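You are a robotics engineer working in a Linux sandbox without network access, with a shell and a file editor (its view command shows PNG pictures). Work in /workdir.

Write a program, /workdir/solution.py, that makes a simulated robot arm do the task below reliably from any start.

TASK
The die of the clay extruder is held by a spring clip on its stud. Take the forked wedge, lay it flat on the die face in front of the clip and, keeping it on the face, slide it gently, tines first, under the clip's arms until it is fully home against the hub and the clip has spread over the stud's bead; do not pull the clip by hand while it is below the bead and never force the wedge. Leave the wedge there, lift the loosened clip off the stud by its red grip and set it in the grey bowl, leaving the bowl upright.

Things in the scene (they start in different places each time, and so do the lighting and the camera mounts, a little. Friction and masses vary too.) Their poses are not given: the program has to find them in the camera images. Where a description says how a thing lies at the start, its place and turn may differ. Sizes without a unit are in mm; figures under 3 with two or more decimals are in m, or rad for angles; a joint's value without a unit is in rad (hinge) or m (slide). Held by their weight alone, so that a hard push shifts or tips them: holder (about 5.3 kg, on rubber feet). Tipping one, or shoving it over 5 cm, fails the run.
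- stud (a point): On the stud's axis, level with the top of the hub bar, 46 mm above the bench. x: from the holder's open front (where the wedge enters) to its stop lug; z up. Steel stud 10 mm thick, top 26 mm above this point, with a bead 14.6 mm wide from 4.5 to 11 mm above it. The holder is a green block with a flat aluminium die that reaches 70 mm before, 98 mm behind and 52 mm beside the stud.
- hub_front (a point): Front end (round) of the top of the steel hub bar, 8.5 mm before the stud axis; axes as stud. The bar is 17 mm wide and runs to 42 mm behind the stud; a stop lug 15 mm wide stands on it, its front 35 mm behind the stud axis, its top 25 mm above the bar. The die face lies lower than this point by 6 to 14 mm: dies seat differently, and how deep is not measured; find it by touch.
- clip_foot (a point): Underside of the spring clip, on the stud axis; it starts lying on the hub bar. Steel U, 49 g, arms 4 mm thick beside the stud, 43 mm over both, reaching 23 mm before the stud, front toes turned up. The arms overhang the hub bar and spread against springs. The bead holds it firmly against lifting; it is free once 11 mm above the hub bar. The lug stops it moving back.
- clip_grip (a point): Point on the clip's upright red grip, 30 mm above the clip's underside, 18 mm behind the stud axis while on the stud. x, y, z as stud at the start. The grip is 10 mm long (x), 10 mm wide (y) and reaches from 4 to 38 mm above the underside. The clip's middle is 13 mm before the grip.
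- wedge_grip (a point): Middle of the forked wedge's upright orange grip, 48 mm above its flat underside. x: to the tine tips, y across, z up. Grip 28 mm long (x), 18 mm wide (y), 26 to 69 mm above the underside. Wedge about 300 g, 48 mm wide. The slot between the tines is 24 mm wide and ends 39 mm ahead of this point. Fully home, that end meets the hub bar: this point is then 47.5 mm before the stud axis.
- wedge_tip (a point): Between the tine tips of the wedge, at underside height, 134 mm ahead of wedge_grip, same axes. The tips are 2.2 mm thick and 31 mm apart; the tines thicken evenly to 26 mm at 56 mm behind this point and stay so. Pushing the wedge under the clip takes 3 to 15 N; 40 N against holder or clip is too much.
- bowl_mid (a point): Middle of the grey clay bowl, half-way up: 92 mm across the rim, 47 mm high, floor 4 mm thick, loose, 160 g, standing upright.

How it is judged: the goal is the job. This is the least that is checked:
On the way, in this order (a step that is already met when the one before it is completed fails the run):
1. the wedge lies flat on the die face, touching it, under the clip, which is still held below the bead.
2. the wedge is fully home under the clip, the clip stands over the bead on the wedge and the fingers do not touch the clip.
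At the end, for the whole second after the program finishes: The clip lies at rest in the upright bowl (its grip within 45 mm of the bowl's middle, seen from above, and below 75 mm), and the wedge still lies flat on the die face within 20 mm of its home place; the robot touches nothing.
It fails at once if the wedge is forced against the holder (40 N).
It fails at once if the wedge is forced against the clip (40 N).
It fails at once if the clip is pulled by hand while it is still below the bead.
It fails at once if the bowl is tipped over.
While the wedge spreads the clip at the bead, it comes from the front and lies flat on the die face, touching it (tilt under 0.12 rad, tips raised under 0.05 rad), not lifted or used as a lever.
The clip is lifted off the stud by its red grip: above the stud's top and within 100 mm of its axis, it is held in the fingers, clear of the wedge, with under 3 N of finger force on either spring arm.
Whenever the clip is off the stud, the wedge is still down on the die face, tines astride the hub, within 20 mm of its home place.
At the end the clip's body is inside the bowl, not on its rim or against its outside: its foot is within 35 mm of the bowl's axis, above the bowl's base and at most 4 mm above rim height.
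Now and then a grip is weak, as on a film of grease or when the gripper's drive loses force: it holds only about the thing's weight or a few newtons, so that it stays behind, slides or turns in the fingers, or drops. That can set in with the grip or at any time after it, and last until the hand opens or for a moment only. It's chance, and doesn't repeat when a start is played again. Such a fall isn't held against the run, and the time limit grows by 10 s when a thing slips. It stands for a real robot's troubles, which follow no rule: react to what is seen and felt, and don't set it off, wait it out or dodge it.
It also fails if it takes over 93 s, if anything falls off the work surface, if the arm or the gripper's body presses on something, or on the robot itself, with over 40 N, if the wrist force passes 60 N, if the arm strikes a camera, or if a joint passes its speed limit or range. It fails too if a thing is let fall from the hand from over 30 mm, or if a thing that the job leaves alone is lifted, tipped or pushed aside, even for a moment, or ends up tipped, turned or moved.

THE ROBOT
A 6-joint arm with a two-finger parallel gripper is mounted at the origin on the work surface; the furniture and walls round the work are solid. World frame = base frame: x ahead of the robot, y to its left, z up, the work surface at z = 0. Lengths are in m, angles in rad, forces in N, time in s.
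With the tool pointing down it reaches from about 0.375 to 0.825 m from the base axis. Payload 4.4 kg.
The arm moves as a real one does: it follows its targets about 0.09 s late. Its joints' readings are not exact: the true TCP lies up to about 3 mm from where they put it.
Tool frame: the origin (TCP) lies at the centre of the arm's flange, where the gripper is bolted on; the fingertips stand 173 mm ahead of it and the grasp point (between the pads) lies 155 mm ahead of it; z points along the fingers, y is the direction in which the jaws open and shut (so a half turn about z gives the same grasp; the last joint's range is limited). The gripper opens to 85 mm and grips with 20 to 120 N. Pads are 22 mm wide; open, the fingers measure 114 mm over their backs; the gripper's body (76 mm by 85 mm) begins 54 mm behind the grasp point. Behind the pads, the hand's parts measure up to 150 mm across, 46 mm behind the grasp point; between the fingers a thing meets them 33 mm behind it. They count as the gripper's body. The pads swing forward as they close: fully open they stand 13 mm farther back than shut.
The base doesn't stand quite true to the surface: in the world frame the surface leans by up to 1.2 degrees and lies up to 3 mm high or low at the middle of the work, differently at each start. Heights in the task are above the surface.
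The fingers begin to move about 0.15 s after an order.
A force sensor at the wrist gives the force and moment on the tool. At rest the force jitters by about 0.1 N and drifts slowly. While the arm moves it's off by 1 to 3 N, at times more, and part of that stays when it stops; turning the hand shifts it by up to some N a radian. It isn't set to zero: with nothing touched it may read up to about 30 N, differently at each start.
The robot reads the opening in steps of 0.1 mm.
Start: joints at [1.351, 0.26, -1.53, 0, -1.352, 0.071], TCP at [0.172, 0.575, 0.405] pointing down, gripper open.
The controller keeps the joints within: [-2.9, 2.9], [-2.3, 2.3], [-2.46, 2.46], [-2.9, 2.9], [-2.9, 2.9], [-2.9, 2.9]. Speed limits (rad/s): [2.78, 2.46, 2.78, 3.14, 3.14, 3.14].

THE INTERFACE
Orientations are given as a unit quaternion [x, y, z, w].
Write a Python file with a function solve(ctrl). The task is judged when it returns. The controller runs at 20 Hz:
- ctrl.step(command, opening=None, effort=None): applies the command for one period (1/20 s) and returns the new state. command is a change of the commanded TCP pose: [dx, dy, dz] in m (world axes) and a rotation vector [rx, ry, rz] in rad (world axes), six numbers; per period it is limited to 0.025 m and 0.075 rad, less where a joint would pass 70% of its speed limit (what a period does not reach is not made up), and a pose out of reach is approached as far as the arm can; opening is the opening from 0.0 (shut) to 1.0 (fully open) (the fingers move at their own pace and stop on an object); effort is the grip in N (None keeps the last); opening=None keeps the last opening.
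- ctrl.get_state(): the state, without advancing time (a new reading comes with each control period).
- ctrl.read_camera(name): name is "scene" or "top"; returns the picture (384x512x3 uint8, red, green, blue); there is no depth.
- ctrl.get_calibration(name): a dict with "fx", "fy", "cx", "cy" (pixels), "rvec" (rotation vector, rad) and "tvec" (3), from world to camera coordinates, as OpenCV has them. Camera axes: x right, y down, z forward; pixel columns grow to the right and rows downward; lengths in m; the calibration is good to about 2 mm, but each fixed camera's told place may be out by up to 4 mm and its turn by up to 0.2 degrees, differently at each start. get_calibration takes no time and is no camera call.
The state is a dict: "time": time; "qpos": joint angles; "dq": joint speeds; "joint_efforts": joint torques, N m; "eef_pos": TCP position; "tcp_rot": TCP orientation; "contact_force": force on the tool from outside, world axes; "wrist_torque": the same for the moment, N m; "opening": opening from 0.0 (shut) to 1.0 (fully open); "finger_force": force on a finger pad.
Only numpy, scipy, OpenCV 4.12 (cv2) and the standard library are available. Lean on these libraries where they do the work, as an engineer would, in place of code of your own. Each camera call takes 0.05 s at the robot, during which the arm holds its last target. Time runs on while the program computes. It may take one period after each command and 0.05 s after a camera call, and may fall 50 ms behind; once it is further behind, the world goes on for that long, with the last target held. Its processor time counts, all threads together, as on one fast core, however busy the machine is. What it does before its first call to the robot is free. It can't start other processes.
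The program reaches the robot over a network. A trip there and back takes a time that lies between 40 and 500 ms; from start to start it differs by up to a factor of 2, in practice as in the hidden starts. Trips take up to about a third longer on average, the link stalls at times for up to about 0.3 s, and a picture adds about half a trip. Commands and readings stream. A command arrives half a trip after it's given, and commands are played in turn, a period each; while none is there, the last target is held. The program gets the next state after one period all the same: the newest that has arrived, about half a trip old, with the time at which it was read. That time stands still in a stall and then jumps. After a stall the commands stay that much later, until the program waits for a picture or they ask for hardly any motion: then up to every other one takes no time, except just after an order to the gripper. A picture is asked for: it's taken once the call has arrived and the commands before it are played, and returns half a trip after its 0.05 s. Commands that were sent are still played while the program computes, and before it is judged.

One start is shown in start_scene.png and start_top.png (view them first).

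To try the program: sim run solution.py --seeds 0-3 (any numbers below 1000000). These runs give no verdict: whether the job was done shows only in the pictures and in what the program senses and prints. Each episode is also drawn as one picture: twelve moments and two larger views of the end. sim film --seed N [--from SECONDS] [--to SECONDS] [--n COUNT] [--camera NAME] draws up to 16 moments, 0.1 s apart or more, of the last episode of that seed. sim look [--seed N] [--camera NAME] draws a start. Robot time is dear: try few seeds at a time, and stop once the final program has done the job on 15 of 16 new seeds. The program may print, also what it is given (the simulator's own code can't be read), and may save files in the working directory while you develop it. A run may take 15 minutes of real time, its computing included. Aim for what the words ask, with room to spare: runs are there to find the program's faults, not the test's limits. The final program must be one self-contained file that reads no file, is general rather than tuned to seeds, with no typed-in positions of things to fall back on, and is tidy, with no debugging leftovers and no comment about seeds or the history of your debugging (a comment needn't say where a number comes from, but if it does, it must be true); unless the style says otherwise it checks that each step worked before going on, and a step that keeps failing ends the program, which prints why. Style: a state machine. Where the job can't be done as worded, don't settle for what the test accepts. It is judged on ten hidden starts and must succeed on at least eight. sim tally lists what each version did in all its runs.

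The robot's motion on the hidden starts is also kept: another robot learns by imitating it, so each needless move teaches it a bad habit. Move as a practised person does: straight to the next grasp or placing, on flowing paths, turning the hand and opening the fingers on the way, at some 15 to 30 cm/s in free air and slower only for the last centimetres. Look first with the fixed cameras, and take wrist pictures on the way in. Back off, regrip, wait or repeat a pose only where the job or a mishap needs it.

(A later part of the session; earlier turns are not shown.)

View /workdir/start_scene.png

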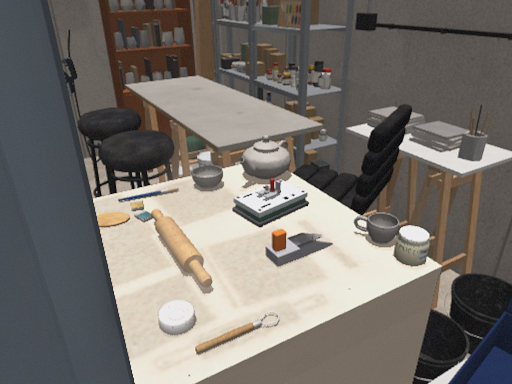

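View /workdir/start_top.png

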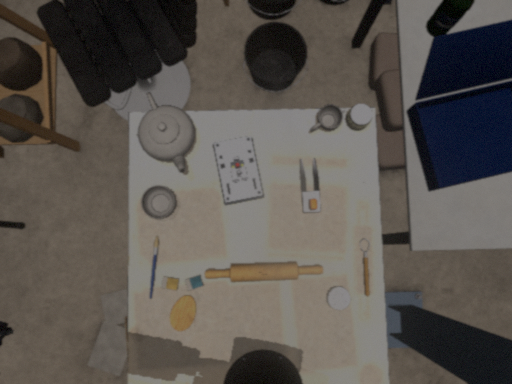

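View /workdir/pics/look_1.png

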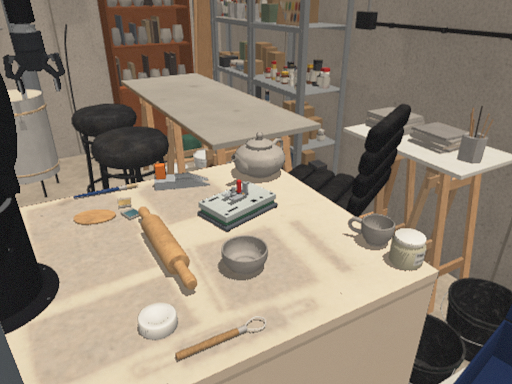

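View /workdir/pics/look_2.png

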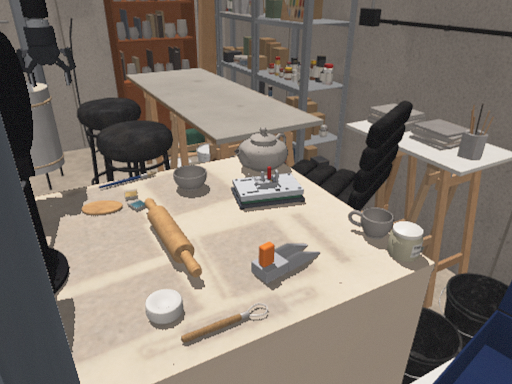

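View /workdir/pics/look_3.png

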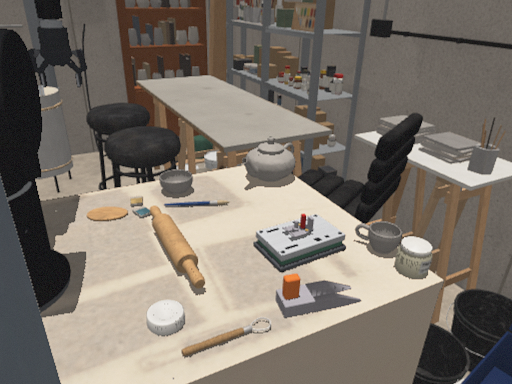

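```bash
cd /workdir; mkdir -p data; cat > grab.py <<'E'
import numpy as np, pickle, os, time
def solve(ctrl):
    d={'state':ctrl.get_state()}
    for n in ('top','scene'):
        d[n+'_cal']=ctrl.get_calibration(n)
        d[n]=[ctrl.read_camera(n) for _ in range(2)]
    d['after']=ctrl.get_state()
    k=len(os.listdir('data'))
    pickle.dump(d,open(f'data/{k:03d}.pkl','wb'))
    print(k,d['after']['time'])
    if k<2: print(d['state'],d['top_cal'],d['scene_cal'])
E
time sim run grab.py --seeds 0-11; ls data pics
```

```text
seed 0: ran (1.81 s)
  peaks (forces smoothed over 0.04 s; joint_speed as a share of its limit): {'wrist_N': 0.06, 'joint_speed': 0.0}
  printed:
    3 0.4833
seed 1: ran (1.91 s)
  peaks (forces smoothed over 0.04 s; joint_speed as a share of its limit): {'wrist_N': 0.04, 'joint_speed': 0.0}
  printed:
    2 0.575
seed 2: ran (1.96 s)
  peaks (forces smoothed over 0.04 s; joint_speed as a share of its limit): {'wrist_N': 0.02, 'joint_speed': 0.0}
  printed:
    1 0.6333
    {'time': 0.0, 'qpos': array([ 1.35124002e+00,  2.60529417e-01, -1.53042178e+00,  8.34265279e-05,
           -1.35171931e+00,  7.13366831e-02]), 'dq': array([-0.0001509 , -0.00022985,  0.00018463,  0.00038087,  0.00088616,
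           -0.00051574]), 'joint_efforts': array([ 3.19299115e-01, -5.74651072e+01,  4.64286044e+01, -1.37490138e+00,
           -6.19398669e-02, -4.23045973e-02]), 'eef_pos': array([0.17197728, 0.57468501, 0.40412042]), 'tcp_rot': array([ 8.02100072e-01,  5.97189402e-01, -4.34841517e-04,  3.20955527e-04]), 'contact_force': array([ -0.65160347,  -6.34529077, -24.63584264]), 'wrist_torque': array([ 0.19284702,  0.34465272, -0.09305548]), 'finger_force': 0.0, 'opening': 0.9995901639344263} {'fx': 494.9181387203557, 'fy': 494.9181387203557, 'cx': 257.8999686635591, 'cy': 191.42069067871176, 'rvec': array([ 2.11852173, -2.18328755,  0.10984464]), 'tvec': array([0.02422976, 0.52471886, 1.34836636])} {'fx': 397.5073605471761, 'fy': 397.5073605471761, 'cx': 252.78981359565148, 'cy': 192.98792630756444, 'rvec': array([ 1.98935908, -0.50466097,  0.31256603]), 'tvec': array([-0.46144315,  0.16814587,  0.74926891])}
seed 3: ran (1.75 s)
  peaks (forces smoothed over 0.04 s; joint_speed as a share of its limit): {'wrist_N': 0.04, 'joint_speed': 0.0}
  printed:
    0 0.425
    {'time': 0.0, 'qpos': array([ 1.35120296e+00,  2.60521804e-01, -1.53045069e+00,  7.70236820e-05,
           -1.35165196e+00,  7.12993518e-02]), 'dq': array([-1.87537279e-04,  3.76981300e-04,  2.61511843e-04,  5.03254795e-04,
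           -4.07482808e-06, -1.86728065e-04]), 'joint_efforts': array([ 1.19024395e+00, -5.72542669e+01,  4.64772173e+01, -1.25294992e+00,
           -1.92074581e-02, -8.44718268e-03]), 'eef_pos': array([0.17200057, 0.57468205, 0.40411086]), 'tcp_rot': array([ 8.02099585e-01,  5.97190077e-01, -4.15369099e-04,  3.08276109e-04]), 'contact_force': array([ 8.03060919, -0.17747872,  0.46637224]), 'wrist_torque': array([-0.00327485, -0.10384776, -0.05544284]), 'finger_force': 0.0, 'opening': 0.9995901639344263} {'fx': 494.9181387203557, 'fy': 494.9181387203557, 'cx': 257.8999686635591, 'cy': 191.42069067871176, 'rvec': array([ 2.1386246 , -2.16673768,  0.12238487]), 'tvec': array([0.01680856, 0.5216405 , 1.33837827])} {'fx': 397.5073605471761, 'fy': 397.5073605471761, 'cx': 252.78981359565148, 'cy': 192.98792630756444, 'rvec': array([ 1.99046695, -0.45230375,  0.33516914]), 'tvec': array([-0.45681299,  0.16535243,  0.73914712])}
seed 4: ran (1.85 s)
  peaks (forces smoothed over 0.04 s; joint_speed as a share of its limit): {'wrist_N': 0.03, 'joint_speed': 0.0}
  printed:
    4 0.525
seed 5: ran (2.03 s)
  peaks (forces smoothed over 0.04 s; joint_speed as a share of its limit): {'wrist_N': 0.03, 'joint_speed': 0.0}
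  printed:
    5 0.7083
seed 6: ran (1.82 s)
  peaks (forces smoothed over 0.04 s; joint_speed as a share of its limit): {'wrist_N': 0.02, 'joint_speed': 0.0}
  printed:
    6 0.4917
seed 7: ran (1.82 s)
  peaks (forces smoothed over 0.04 s; joint_speed as a share of its limit): {'wrist_N': 0.05, 'joint_speed': 0.0}
  printed:
    7 0.4917
seed 8: ran (1.78 s)
  peaks (forces smoothed over 0.04 s; joint_speed as a share of its limit): {'wrist_N': 0.04, 'joint_speed': 0.0}
  printed:
    10 0.4667
seed 9: ran (1.79 s)
  peaks (forces smoothed over 0.04 s; joint_speed as a share of its limit): {'wrist_N': 0.02, 'joint_speed': 0.0}
  printed:
    9 0.4667
seed 10: ran (1.85 s)
  peaks (forces smoothed over 0.04 s; joint_speed as a share of its limit): {'wrist_N': 0.05, 'joint_speed': 0.0}
  printed:
    8 0.525
seed 11: ran (1.91 s)
  peaks (forces smoothed over 0.04 s; joint_speed as a share of its limit): {'wrist_N': 0.03, 'joint_speed': 0.0}
  printed:
    11 0.5667
12 run
data:
000.pkl
001.pkl
002.pkl
003.pkl
004.pkl
005.pkl
006.pkl
007.pkl
008.pkl
009.pkl
010.pkl
011.pkl

pics:
look_1.png
look_2.png
look_3.png

real	0m13.367s
user	0m0.015s
sys	0m0.007s
```

```bash
cd /workdir/data; for p in 3:0 2:1 1:2 0:3 4:4 5:5 6:6 7:7 10:8 9:9 8:10 11:11; do mv $(printf %03d ${p%:*}).pkl s${p#*:}.pkl; done; cd ..; cat > /tmp/m.py <<'E'
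import pickle,cv2,numpy as np
T=[];S=[]
for s in range(12):
    d=pickle.load(open(f'data/s{s}.pkl','rb'))
    T.append(cv2.resize(d['top'][0][90:300,110:410,::-1],None,fx=1.6,fy=1.6,interpolation=cv2.INTER_CUBIC))
    S.append(cv2.resize(d['scene'][0][130:340,110:410,::-1],None,fx=1.6,fy=1.6,interpolation=cv2.INTER_CUBIC))
    for n in('top','scene'):
        c=d[n+'_cal'];R=cv2.Rodrigues(c['rvec'])[0];print(s,n,(-R.T@c['tvec']).round(3),c['fx'],(d[n][0].astype(float)-d[n][1]).std()/1.414, d[n][0].mean(),d[n][1].mean())
for n,L in(('T',T),('S',S)):
    cv2.imwrite(f'/tmp/{n}.png',np.vstack([np.hstack(L[i:i+4]) for i in (0,4,8)]))
E
python3 /tmp/m.py
```

View /tmp/T.png

View /tmp/S.png

```text
0 top [0.378 0.008 1.382] 494.9181387203557 1.80001332441808 97.69331190321181 97.69385443793402
0 scene [ 0.128 -0.738  0.485] 397.5073605471761 1.404812411797367 127.08394368489583 127.08452690972223
1 top [0.403 0.014 1.378] 494.9181387203557 1.8676321927866757 94.50190056694879 94.50273980034723
1 scene [ 0.151 -0.714  0.502] 397.5073605471761 1.5414130809036133 129.93923102484808 129.94307623969183
2 top [ 0.36  -0.014  1.402] 494.9181387203557 1.8600196007567773 96.76690334743924 96.76420762803819
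2 scene [ 0.122 -0.741  0.488] 397.5073605471761 1.5931249362394027 120.41870795355902 120.41245693630643
3 top [ 0.353 -0.003  1.393] 494.9181387203557 1.852745202785249 95.06850348578558 95.06423441569011
3 scene [ 0.122 -0.726  0.49 ] 397.5073605471761 1.6881212558112904 116.30875481499567 116.31402248806424
4 top [0.398 0.016 1.378] 494.9181387203557 1.8783757777077572 100.1770511203342 100.17896694607205
4 scene [ 0.145 -0.71   0.524] 397.5073605471761 1.5786761819651385 125.05477396647136 125.05969916449652
5 top [ 0.356 -0.013  1.402] 494.9181387203557 1.9382666159794408 94.751951429579 94.75615098741319
5 scene [ 0.134 -0.714  0.479] 397.5073605471761 1.7044630607500797 119.53819783528645 119.53892347547743
6 top [ 0.384 -0.013  1.407] 494.9181387203557 1.9534192071830456 87.27965799967448 87.27419535319011
6 scene [ 0.152 -0.708  0.521] 397.5073605471761 1.5498174206288113 134.72374640570746 134.72390407986111
7 top [ 0.369 -0.     1.373] 494.9181387203557 2.028439020670572 85.13804287380643 85.13360426161024
7 scene [ 0.109 -0.735  0.474] 397.5073605471761 1.5054932505877237 118.22471279568143 118.22309197319879
8 top [0.364 0.021 1.394] 494.9181387203557 1.897203734910987 98.45072937011719 98.44980706108942
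8 scene [ 0.115 -0.713  0.515] 397.5073605471761 1.3459251481423191 126.59427897135417 126.5875261094835
9 top [0.371 0.015 1.401] 494.9181387203557 1.8982174135019059 96.36154513888889 96.35696580674913
9 scene [ 0.132 -0.698  0.501] 397.5073605471761 1.622150267888677 125.41373189290364 125.40954928927951
10 top [ 0.387 -0.002  1.41 ] 494.9181387203557 1.7118603260325922 102.52184041341145 102.52807108561198
10 scene [ 0.121 -0.717  0.491] 397.5073605471761 1.3515081909996975 133.95098368326822 133.95440334743924
11 top [0.347 0.019 1.369] 494.9181387203557 1.858813068585791 96.6234842936198 96.62012905544705
11 scene [ 0.111 -0.706  0.511] 397.5073605471761 1.5516388955907214 115.12010531955295 115.12191433376736
```

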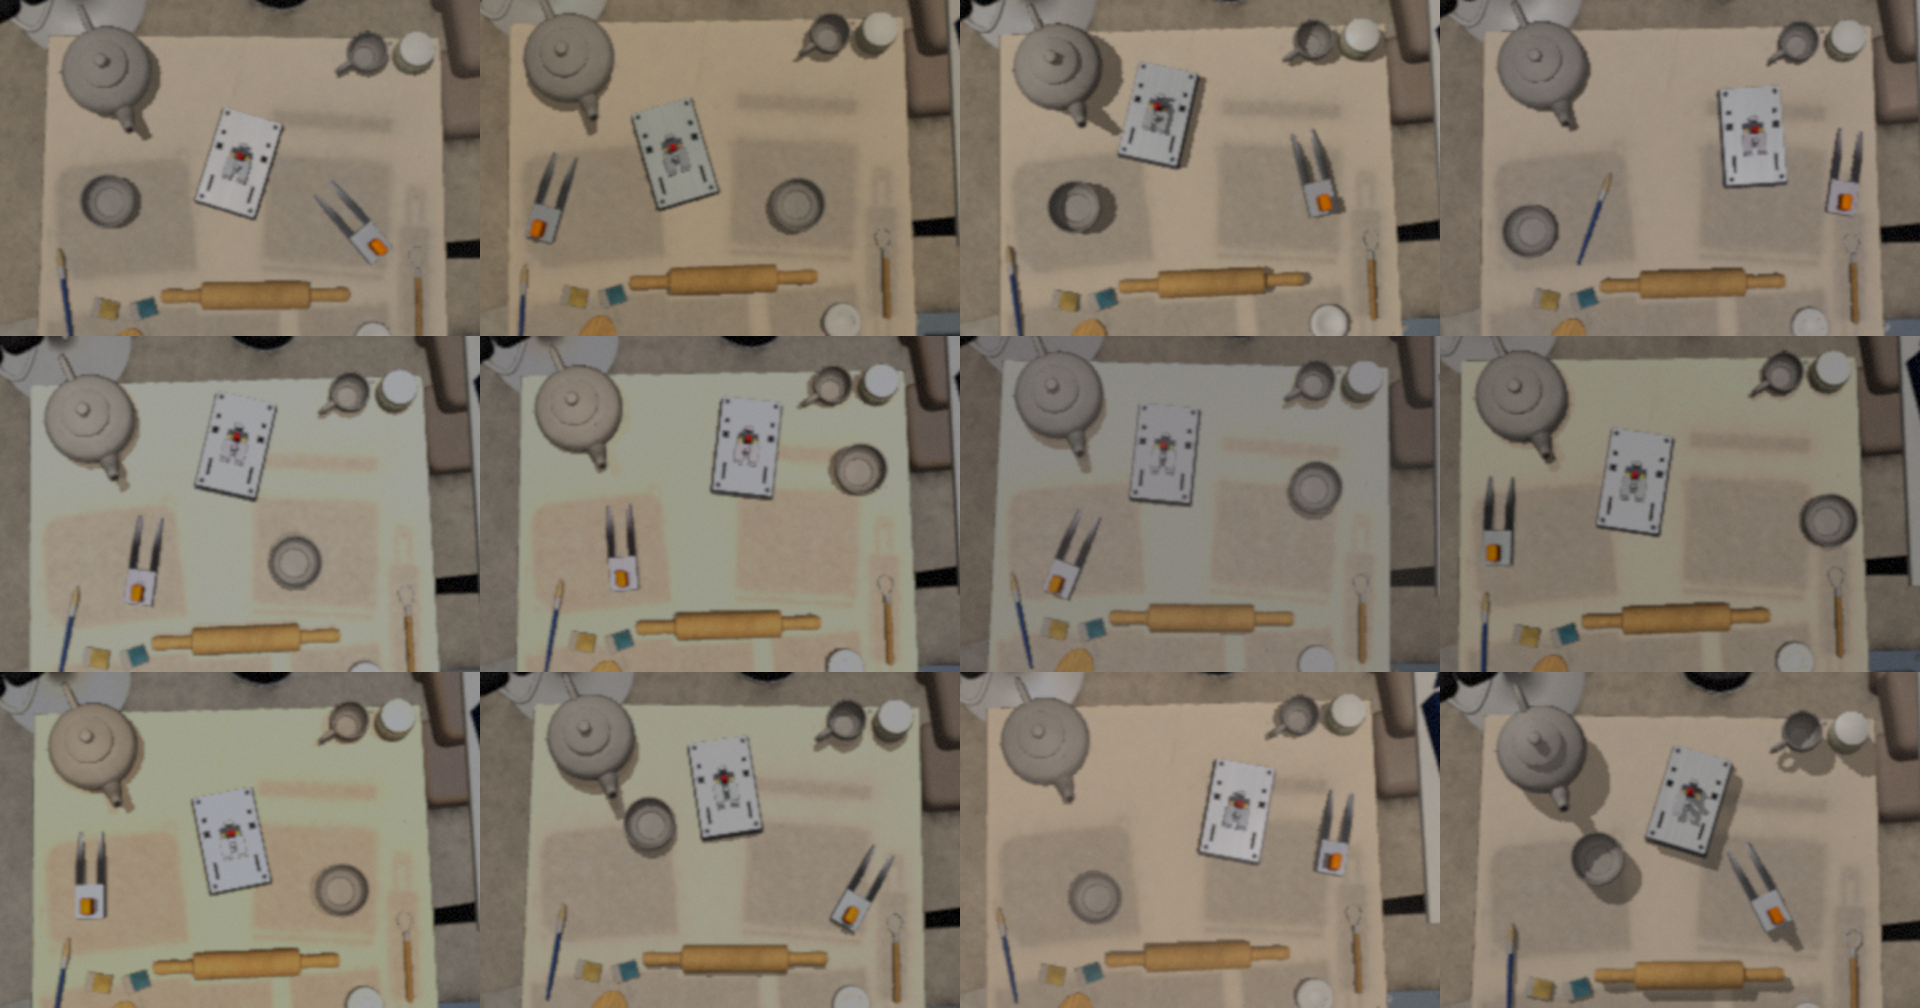

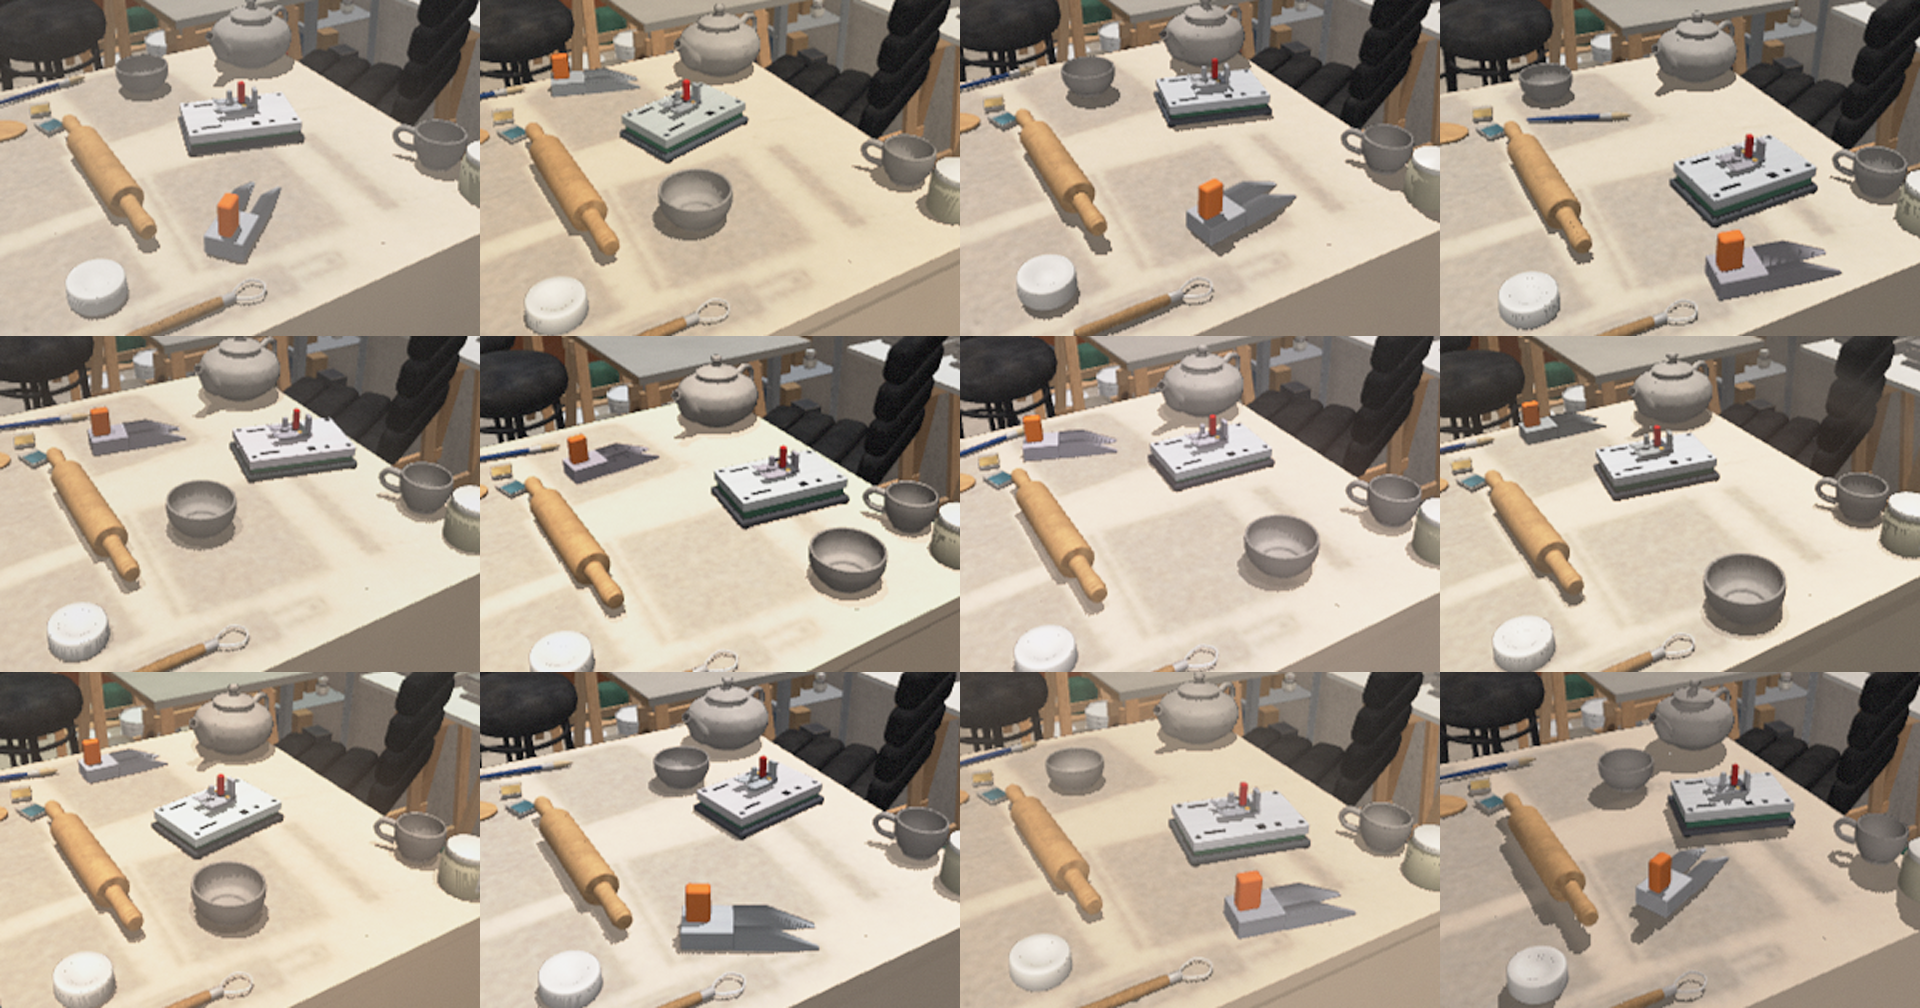

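```bash
cd /workdir; mkdir -p dev; cat > dev/common.py <<'E'
import pickle,cv2,numpy as np
from scipy.spatial.transform import Rotation as Rot
class Cam:
    def __init__(s,c,img):
        s.K=np.array([[c['fx'],0,c['cx']],[0,c['fy'],c['cy']],[0,0,1]]);s.R=cv2.Rodrigues(np.array(c['rvec']))[0];s.t=np.array(c['tvec']);s.C=-s.R.T@s.t;s.img=img
    def proj(s,P):
        q=(P@s.R.T+s.t)@s.K.T;return q[...,:2]/q[...,2:]
    def ray(s,uv): d=s.R.T@np.linalg.solve(s.K,[uv[0],uv[1],1]);return d/np.linalg.norm(d)
    def onz(s,uv,z): d=s.ray(uv);return s.C+d*(z-s.C[2])/d[2]
def load(s):
    d=pickle.load(open(f'/workdir/data/s{s}.pkl','rb'))
    return [Cam(d[n+'_cal'],np.mean(d[n],0).astype(np.float32)) for n in('top','scene')]
E
cat > /tmp/a.py <<'E'
import sys;sys.path.insert(0,'dev')
from common import *
out=[];out2=[];out3=[]
for s in (0,2,3,5,9,10):
    top,sc=load(s)
    for cam,o,cen in((sc,out,'o'),(sc,out2,'r'),(top,out3,'o')):
        hsv=cv2.cvtColor(cam.img/255,cv2.COLOR_RGB2HSV)
        m=((hsv[...,1]>.7)&(hsv[...,0]>14)&(hsv[...,0]<38)&(hsv[...,2]>.45)) if cen=='o' else ((hsv[...,1]>.6)&((hsv[...,0]<8)|(hsv[...,0]>345))&(hsv[...,2]>.3))
        m[:160]=0; m[:,420:]=0
        n,l,st,c=cv2.connectedComponentsWithStats(m.astype(np.uint8));k=1+st[1:,4].argmax();u,v=c[k].astype(int)
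        x0,y0=(u-25,v-25) if cen=='o' and cam is sc else (u-50,v-20) if cam is sc else (u-50,v-55)
        o.append(cv2.resize(cam.img[y0:y0+66,x0:x0+105,::-1],None,fx=6,fy=6,interpolation=cv2.INTER_CUBIC))
for n,o in(('a',out),('b',out2),('c',out3)):cv2.imwrite(f'/tmp/{n}.png',np.vstack([np.hstack(o[:3]),np.hstack(o[3:])]))
E
python3 /tmp/a.py
```

View /tmp/a.png

View /tmp/b.png

View /tmp/c.png

```text
Traceback (most recent call last):
  File "/tmp/a.py", line 10, in <module>
    n,l,st,c=cv2.connectedComponentsWithStats(m.astype(np.uint8));k=1+st[1:,4].argmax();u,v=c[k].astype(int)
                                                                      ~~~~~~~~~~~~~~~^^
ValueError: attempt to get argmax of an empty sequence
```

```text
The path /tmp/a.png does not exist. Please provide a valid path.
```

```text
The path /tmp/b.png does not exist. Please provide a valid path.
```

```text
The path /tmp/c.png does not exist. Please provide a valid path.
```

```bash
cd /workdir; sed -i 's/m\[:160\]=0; m/m[:(160 if cam is sc else 120)]=0; m/; s/hsv\[...,2\]>.45/hsv[...,2]>.35/; s/hsv\[...,1\]>.7)/hsv[...,1]>.68)/; s/<38/<42/' /tmp/a.py; python3 /tmp/a.py
```

View /tmp/a.png

View /tmp/b.png

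View /tmp/c.png

```text
Traceback (most recent call last):
  File "/tmp/a.py", line 10, in <module>
    n,l,st,c=cv2.connectedComponentsWithStats(m.astype(np.uint8));k=1+st[1:,4].argmax();u,v=c[k].astype(int)
                                                                      ~~~~~~~~~~~~~~~^^
ValueError: attempt to get argmax of an empty sequence
```

```text
The path /tmp/a.png does not exist. Please provide a valid path.
```

```text
The path /tmp/b.png does not exist. Please provide a valid path.
```

```text
The path /tmp/c.png does not exist. Please provide a valid path.
```

```bash
cd /workdir; cat > /tmp/b.py <<'E'
import sys;sys.path.insert(0,'dev')
from common import *
for s in range(12):
  for nm,cam in zip('TS',load(s)):
    hsv=cv2.cvtColor(cam.img/255,cv2.COLOR_RGB2HSV)
    m=(hsv[...,1]>.5)&((hsv[...,0]<45)|(hsv[...,0]>335))&(hsv[...,2]>.25)
    m[:(150 if nm=='S' else 120)]=0;m[:,420:]=0;m[:,:110]=0
    g=cam.img; sc=(g[...,0]-g[...,1])/(g.sum(2)+30)*m
    n,l,st,c=cv2.connectedComponentsWithStats((sc>.15).astype(np.uint8))
    print(s,nm,[(st[k,4],c[k].round().tolist(),np.median(g[l==k],0).round().tolist(),round(float(sc[l==k].max()),2)) for k in range(1,n) if st[k,4]>3])
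E
python3 /tmp/b.py | sed 's/np.int32//g; s/\.0//g'
```

```text
0 T [((17), [260, 187], [118, 35, 32], 0.65), ((72), [346, 244], [168, 91, 0], 0.29)]
0 S [((33), [260, 186], [131, 67, 62], 0.33), ((284), [252, 264], [155, 97, 68], 0.21)]
1 T [((17), [230, 182], [120, 29, 26], 0.71), ((82), [146, 233], [154, 82, 0], 0.33)]
1 S [((162), [160, 171], [174, 93, 44], 0.27), ((53), [238, 186], [155, 40, 36], 0.51)]
2 T [((14), [233, 156], [111, 31, 28], 0.61), ((73), [338, 216], [166, 88, 0], 0.3)]
2 S [((41), [269, 172], [120, 31, 29], 0.5), ((307), [266, 254], [150, 82, 40], 0.28)]
3 T [((15), [306, 170], [120, 32, 30], 0.59), ((69), [363, 216], [168, 92, 3], 0.32)]
3 S [((58), [303, 221], [104, 29, 27], 0.54), ((373), [291, 286], [132, 71, 36], 0.28)]
4 T [((14), [258, 152], [130, 30, 28], 0.63), ((51), [196, 250], [158, 103, 8], 0.25)]
4 S [((169), [172, 183], [138, 83, 55], 0.24), ((38), [295, 182], [122, 54, 51], 0.48)]
5 T [((17), [277, 154], [114, 30, 32], 0.63), ((57), [198, 241], [153, 98, 11], 0.24)]
5 S [((173), [171, 200], [127, 66, 33], 0.29), ((47), [299, 205], [112, 28, 26], 0.55)]
6 T [((10), [237, 158], [115, 48, 47], 0.35), ((31), [171, 245], [126, 78, 26], 0.21)]
6 S [((170), [155, 187], [174, 92, 44], 0.27), ((42), [268, 185], [144, 65, 61], 0.39)]
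7 T [((14), [231, 176], [112, 28, 24], 0.59), ((68), [143, 225], [140, 87, 2], 0.31)]
7 S [((148), [166, 178], [129, 76, 48], 0.23), ((35), [245, 191], [118, 56, 52], 0.39)]
8 T [((17), [254, 190], [130, 38, 34], 0.56), ((38), [165, 235], [152, 98, 2], 0.26)]
8 S [((156), [167, 179], [164, 94, 56], 0.24), ((47), [248, 200], [144, 70, 62], 0.39)]
9 T [((17), [262, 156], [104, 32, 32], 0.57), ((49), [341, 242], [152, 96, 14], 0.26)]
9 S [((50), [286, 189], [100, 26, 25], 0.57), ((344), [246, 274], [138, 74, 36], 0.29)]
10 T [((13), [284, 172], [126, 47, 42], 0.4), ((66), [344, 208], [172, 94, 18], 0.28)]
10 S [((47), [287, 206], [159, 74, 68], 0.37), ((344), [290, 266], [188, 107, 68], 0.24)]
11 T [((16), [266, 164], [106, 26, 26], 0.63), ((65), [319, 242], [159, 80, 0], 0.31)]
11 S [((44), [294, 194], [122, 32, 31], 0.51), ((278), [247, 255], [144, 77, 37], 0.28)]
```

```bash
cd /workdir; python3 - <<'E'
s=open('/tmp/a.py').read()
import re
a=s.index("        m=((hsv");b=s.index("        m[:(")
s=s[:a]+"        g=cam.img;q=(g[...,0]-g[...,1])/(g.sum(2)+30);w=(g[...,1]-g[...,2])/(g[...,0]-g[...,2]+1e-3);m=(q>.15)&((w>.18) if cen=='o' else (w<.18))\n"+s[b:]
open('/tmp/a.py','w').write(s)
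E
python3 /tmp/a.py
```

View /tmp/a.png

View /tmp/b.png

View /tmp/c.png

```text
[ WARN:0@0.294] global loadsave.cpp:1063 imwrite_ Unsupported depth image for selected encoder is fallbacked to CV_8U.
```

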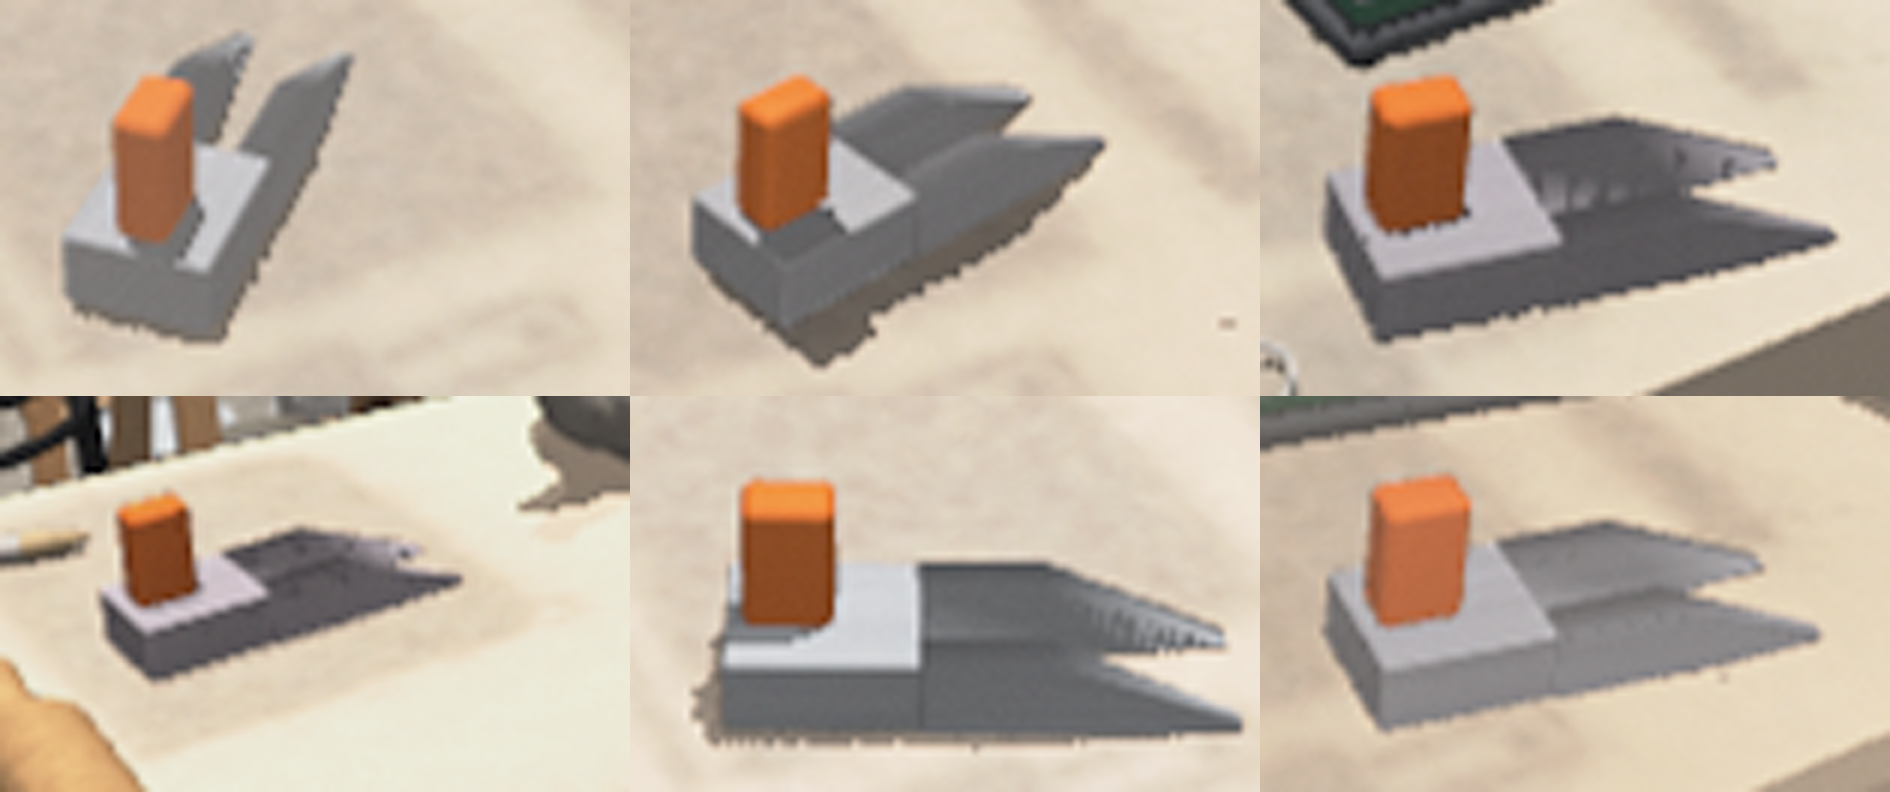

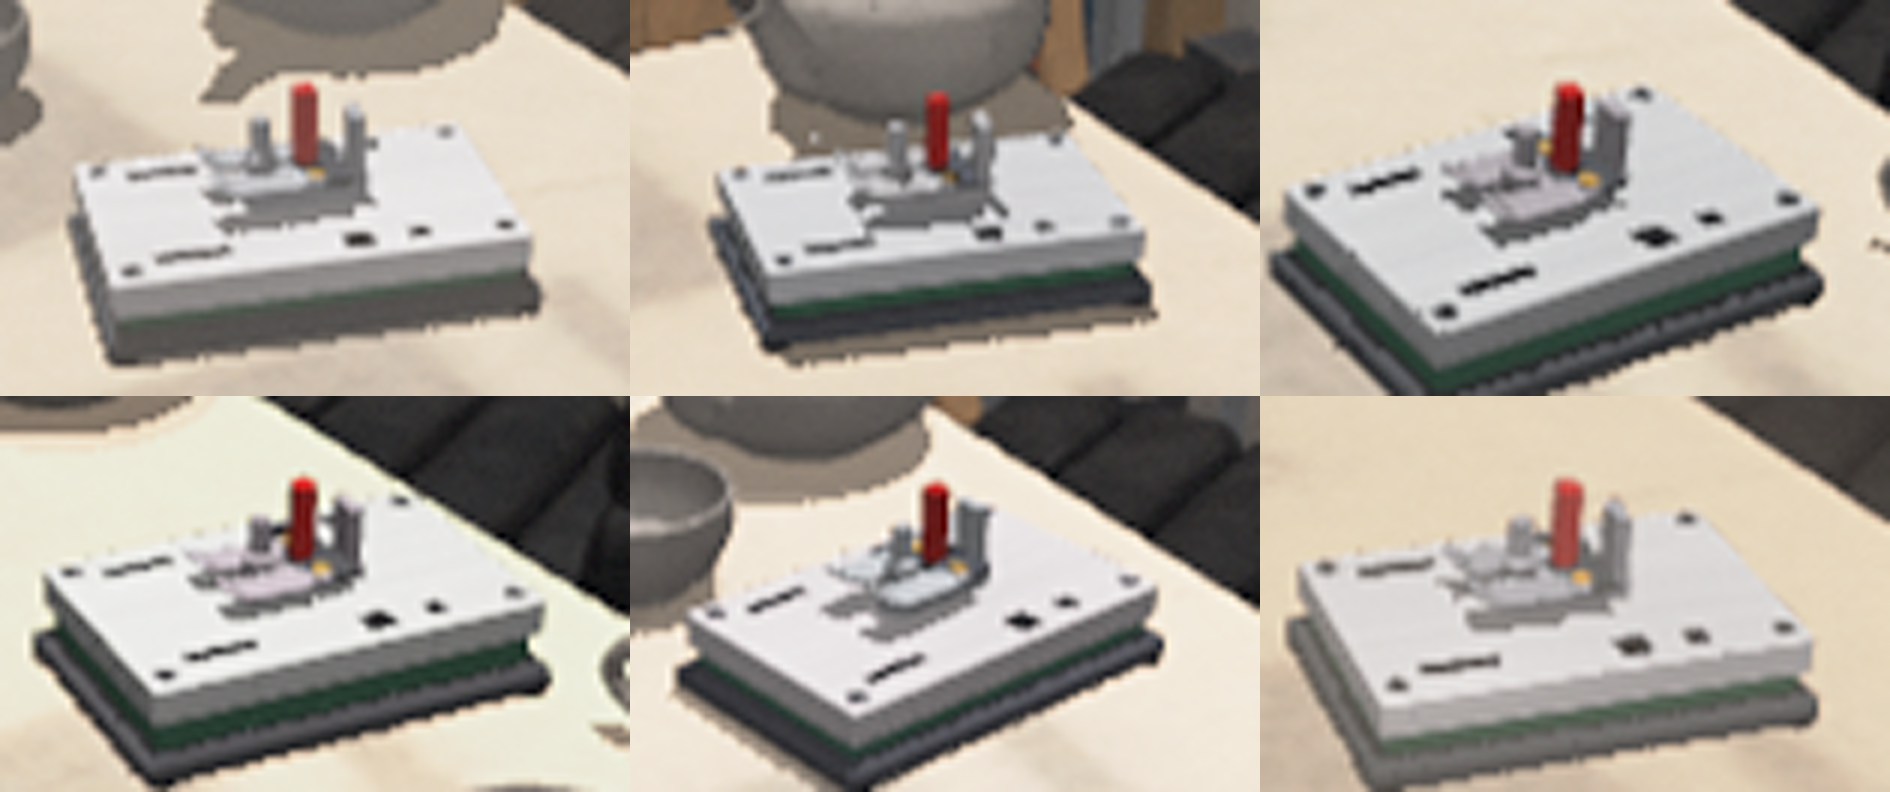

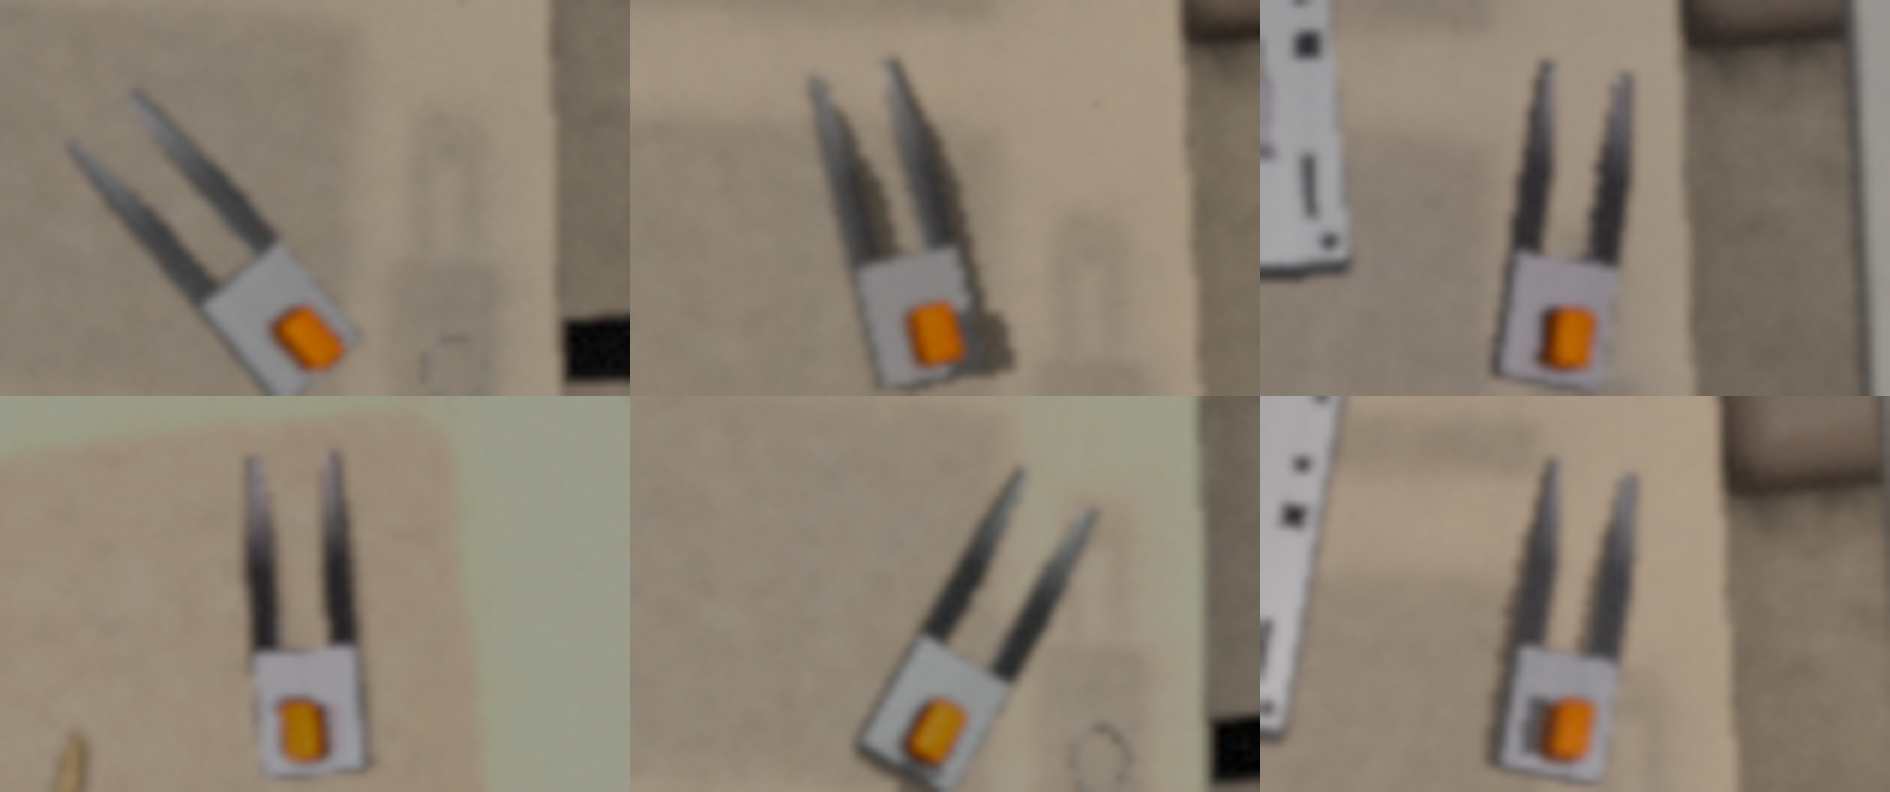

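```bash
cd /workdir; cat > /tmp/c.py <<'E'
import sys;sys.path.insert(0,'dev')
from common import *
from scipy.optimize import minimize
def blob(cam,kind,top):
    g=cam.img;q=(g[...,0]-g[...,1])/(g.sum(2)+30);w=(g[...,1]-g[...,2])/(g[...,0]-g[...,2]+1e-3);m=(q>.15)&((w>.18) if kind=='o' else (w<.18))
    m[:(120 if top else 160)]=0;m[:,420:]=0
    n,l,st,c=cv2.connectedComponentsWithStats(m.astype(np.uint8));return c[1+st[1:,4].argmax()]
xs=np.arange(-90,120,.5);ys=np.arange(-70,70.1,.5);X,Y=np.meshgrid(xs,ys)
def rect(cam,p,z):
    c,s=np.cos(p[2]),np.sin(p[2]);P=np.stack([p[0]+(c*X-s*Y)/1e3,p[1]+(s*X+c*Y)/1e3,X*0+z],-1)
    uv=cam.proj(P).astype(np.float32);return cv2.remap(cam.img,uv[...,0],uv[...,1],cv2.INTER_CUBIC)
R=[]
for s in range(12):
    top,sc=load(s);g=top.onz(blob(top,'r',1),.08)
    best=[]
    for a in np.radians(np.arange(-25,25,1.)):
        p=[g[0]-.018*np.cos(a),g[1]-.018*np.sin(a),a];I=rect(top,p,.036).mean(2)
        best.append((np.abs(np.diff(I[:,60:360].mean(1))).sum(),p))
    p=max(best)[1];R.append(rect(top,p,.036))
ref=R[3].mean(2);A=[]
mask=((np.abs(Y)<49)&(X>-66)&(X<94)&~((np.abs(Y)<30)&(X>-35)&(X<55))).astype(np.uint8)
for it in range(2):
  A=[]
  for r in R:
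    W=np.eye(2,3,dtype=np.float32);cc,W=cv2.findTransformECC(ref,r.mean(2),W,cv2.MOTION_EUCLIDEAN,(3,100,1e-6),mask,9)
    A.append(cv2.warpAffine(r,W,r.shape[1::-1],flags=cv2.WARP_INVERSE_MAP|cv2.INTER_CUBIC));print(round(cc,2),W[:,2].round(1),end=';')
  ref=np.mean(A,0).mean(2)
M=np.mean(A,0);cv2.imwrite('/tmp/a.png',cv2.resize(np.clip(M[::-1,:,::-1]*1.5,0,255).astype(np.uint8),None,fx=3,fy=3))
d=cv2.morphologyEx(ref,cv2.MORPH_BLACKHAT,np.ones((35,35)))
n,l,st,c=cv2.connectedComponentsWithStats((d>20).astype(np.uint8))
for k in range(1,n):
    w=(d-20)*(l==k);print((w*X).sum()/w.sum(),(w*Y).sum()/w.sum(),st[k,2:4]/2)
print(np.c_[xs,ref[100:180].mean(0)][20:60:2].round(1).tolist());print(np.c_[xs,ref[100:180].mean(0)][360:396:2].round(1).tolist())
E
python3 /tmp/c.py
```

View /tmp/a.png

```text
0.97 [-2.7  2.9];0.97 [-1.6  0.3];0.98 [-1.7  5.1];1.0 [ 0. -0.];0.96 [-0.9  0.5];0.96 [-0.8  5.1];0.96 [-5.2  2. ];0.96 [-2.5  5.8];0.96 [-4.6  0.3];0.96 [-2.9 -0.2];0.97 [-2.7  1.9];0.94 [-0.7  1.8];0.99 [-2.8  2.9];1.0 [-1.6  0.3];0.99 [-1.7  5.2];0.98 [ 0.2 -0.1];1.0 [-1.   0.6];1.0 [-0.8  5. ];1.0 [-5.2  1.8];0.99 [-2.6  5.8];1.0 [-4.5  0.2];0.99 [-2.9 -0.3];0.99 [-2.7  1.8];0.98 [-0.6  1.6];-23.790318846431795 42.04111901221928 [210.  140.5]
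-46.42981890184592 2.801468441748652 [173.5 115.5]
90.23905022022568 -43.966458609385256 [9.  9.5]
-59.66201369089835 -43.715695681270795 [8. 9.]
31.376696805550427 -40.90406767583894 [14.  14.5]
56.29336498099952 -40.89025286324798 [10.5 10.5]
-33.56154329760016 -36.77400850167916 [32.  9.]
29.473746681928766 -0.513544408095816 [28.  36.5]
0.3790917493121274 -1.1739972743863425 [16.5 13.5]
-16.04542906751102 11.427309931637446 [ 6.  10.5]
-33.343782951632804 35.26114334477528 [32.5  9. ]
31.56900546076185 39.1113280401258 [14.5 15. ]
56.43417026073964 39.09369535069874 [10.5 11. ]
-59.6079012835612 42.33877387643779 [8.  8.5]
90.4084252741591 42.119971161813176 [8.5 9.5]
[[-80.0, 130.7], [-79.0, 126.6], [-78.0, 120.2], [-77.0, 110.9], [-76.0, 99.4], [-75.0, 87.0], [-74.0, 75.6], [-73.0, 68.3], [-72.0, 67.3], [-71.0, 73.6], [-70.0, 86.5], [-69.0, 103.7], [-68.0, 121.6], [-67.0, 136.5], [-66.0, 146.6], [-65.0, 152.1], [-64.0, 154.5], [-63.0, 155.6], [-62.0, 156.0], [-61.0, 156.0]]
[[90.0, 153.8], [91.0, 153.8], [92.0, 153.9], [93.0, 153.8], [94.0, 153.5], [95.0, 152.8], [96.0, 151.4], [97.0, 149.1], [98.0, 146.4], [99.0, 144.3], [100.0, 143.4], [101.0, 143.6], [102.0, 144.3], [103.0, 144.9], [104.0, 145.4], [105.0, 145.9], [106.0, 146.1], [107.0, 146.1]]
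```

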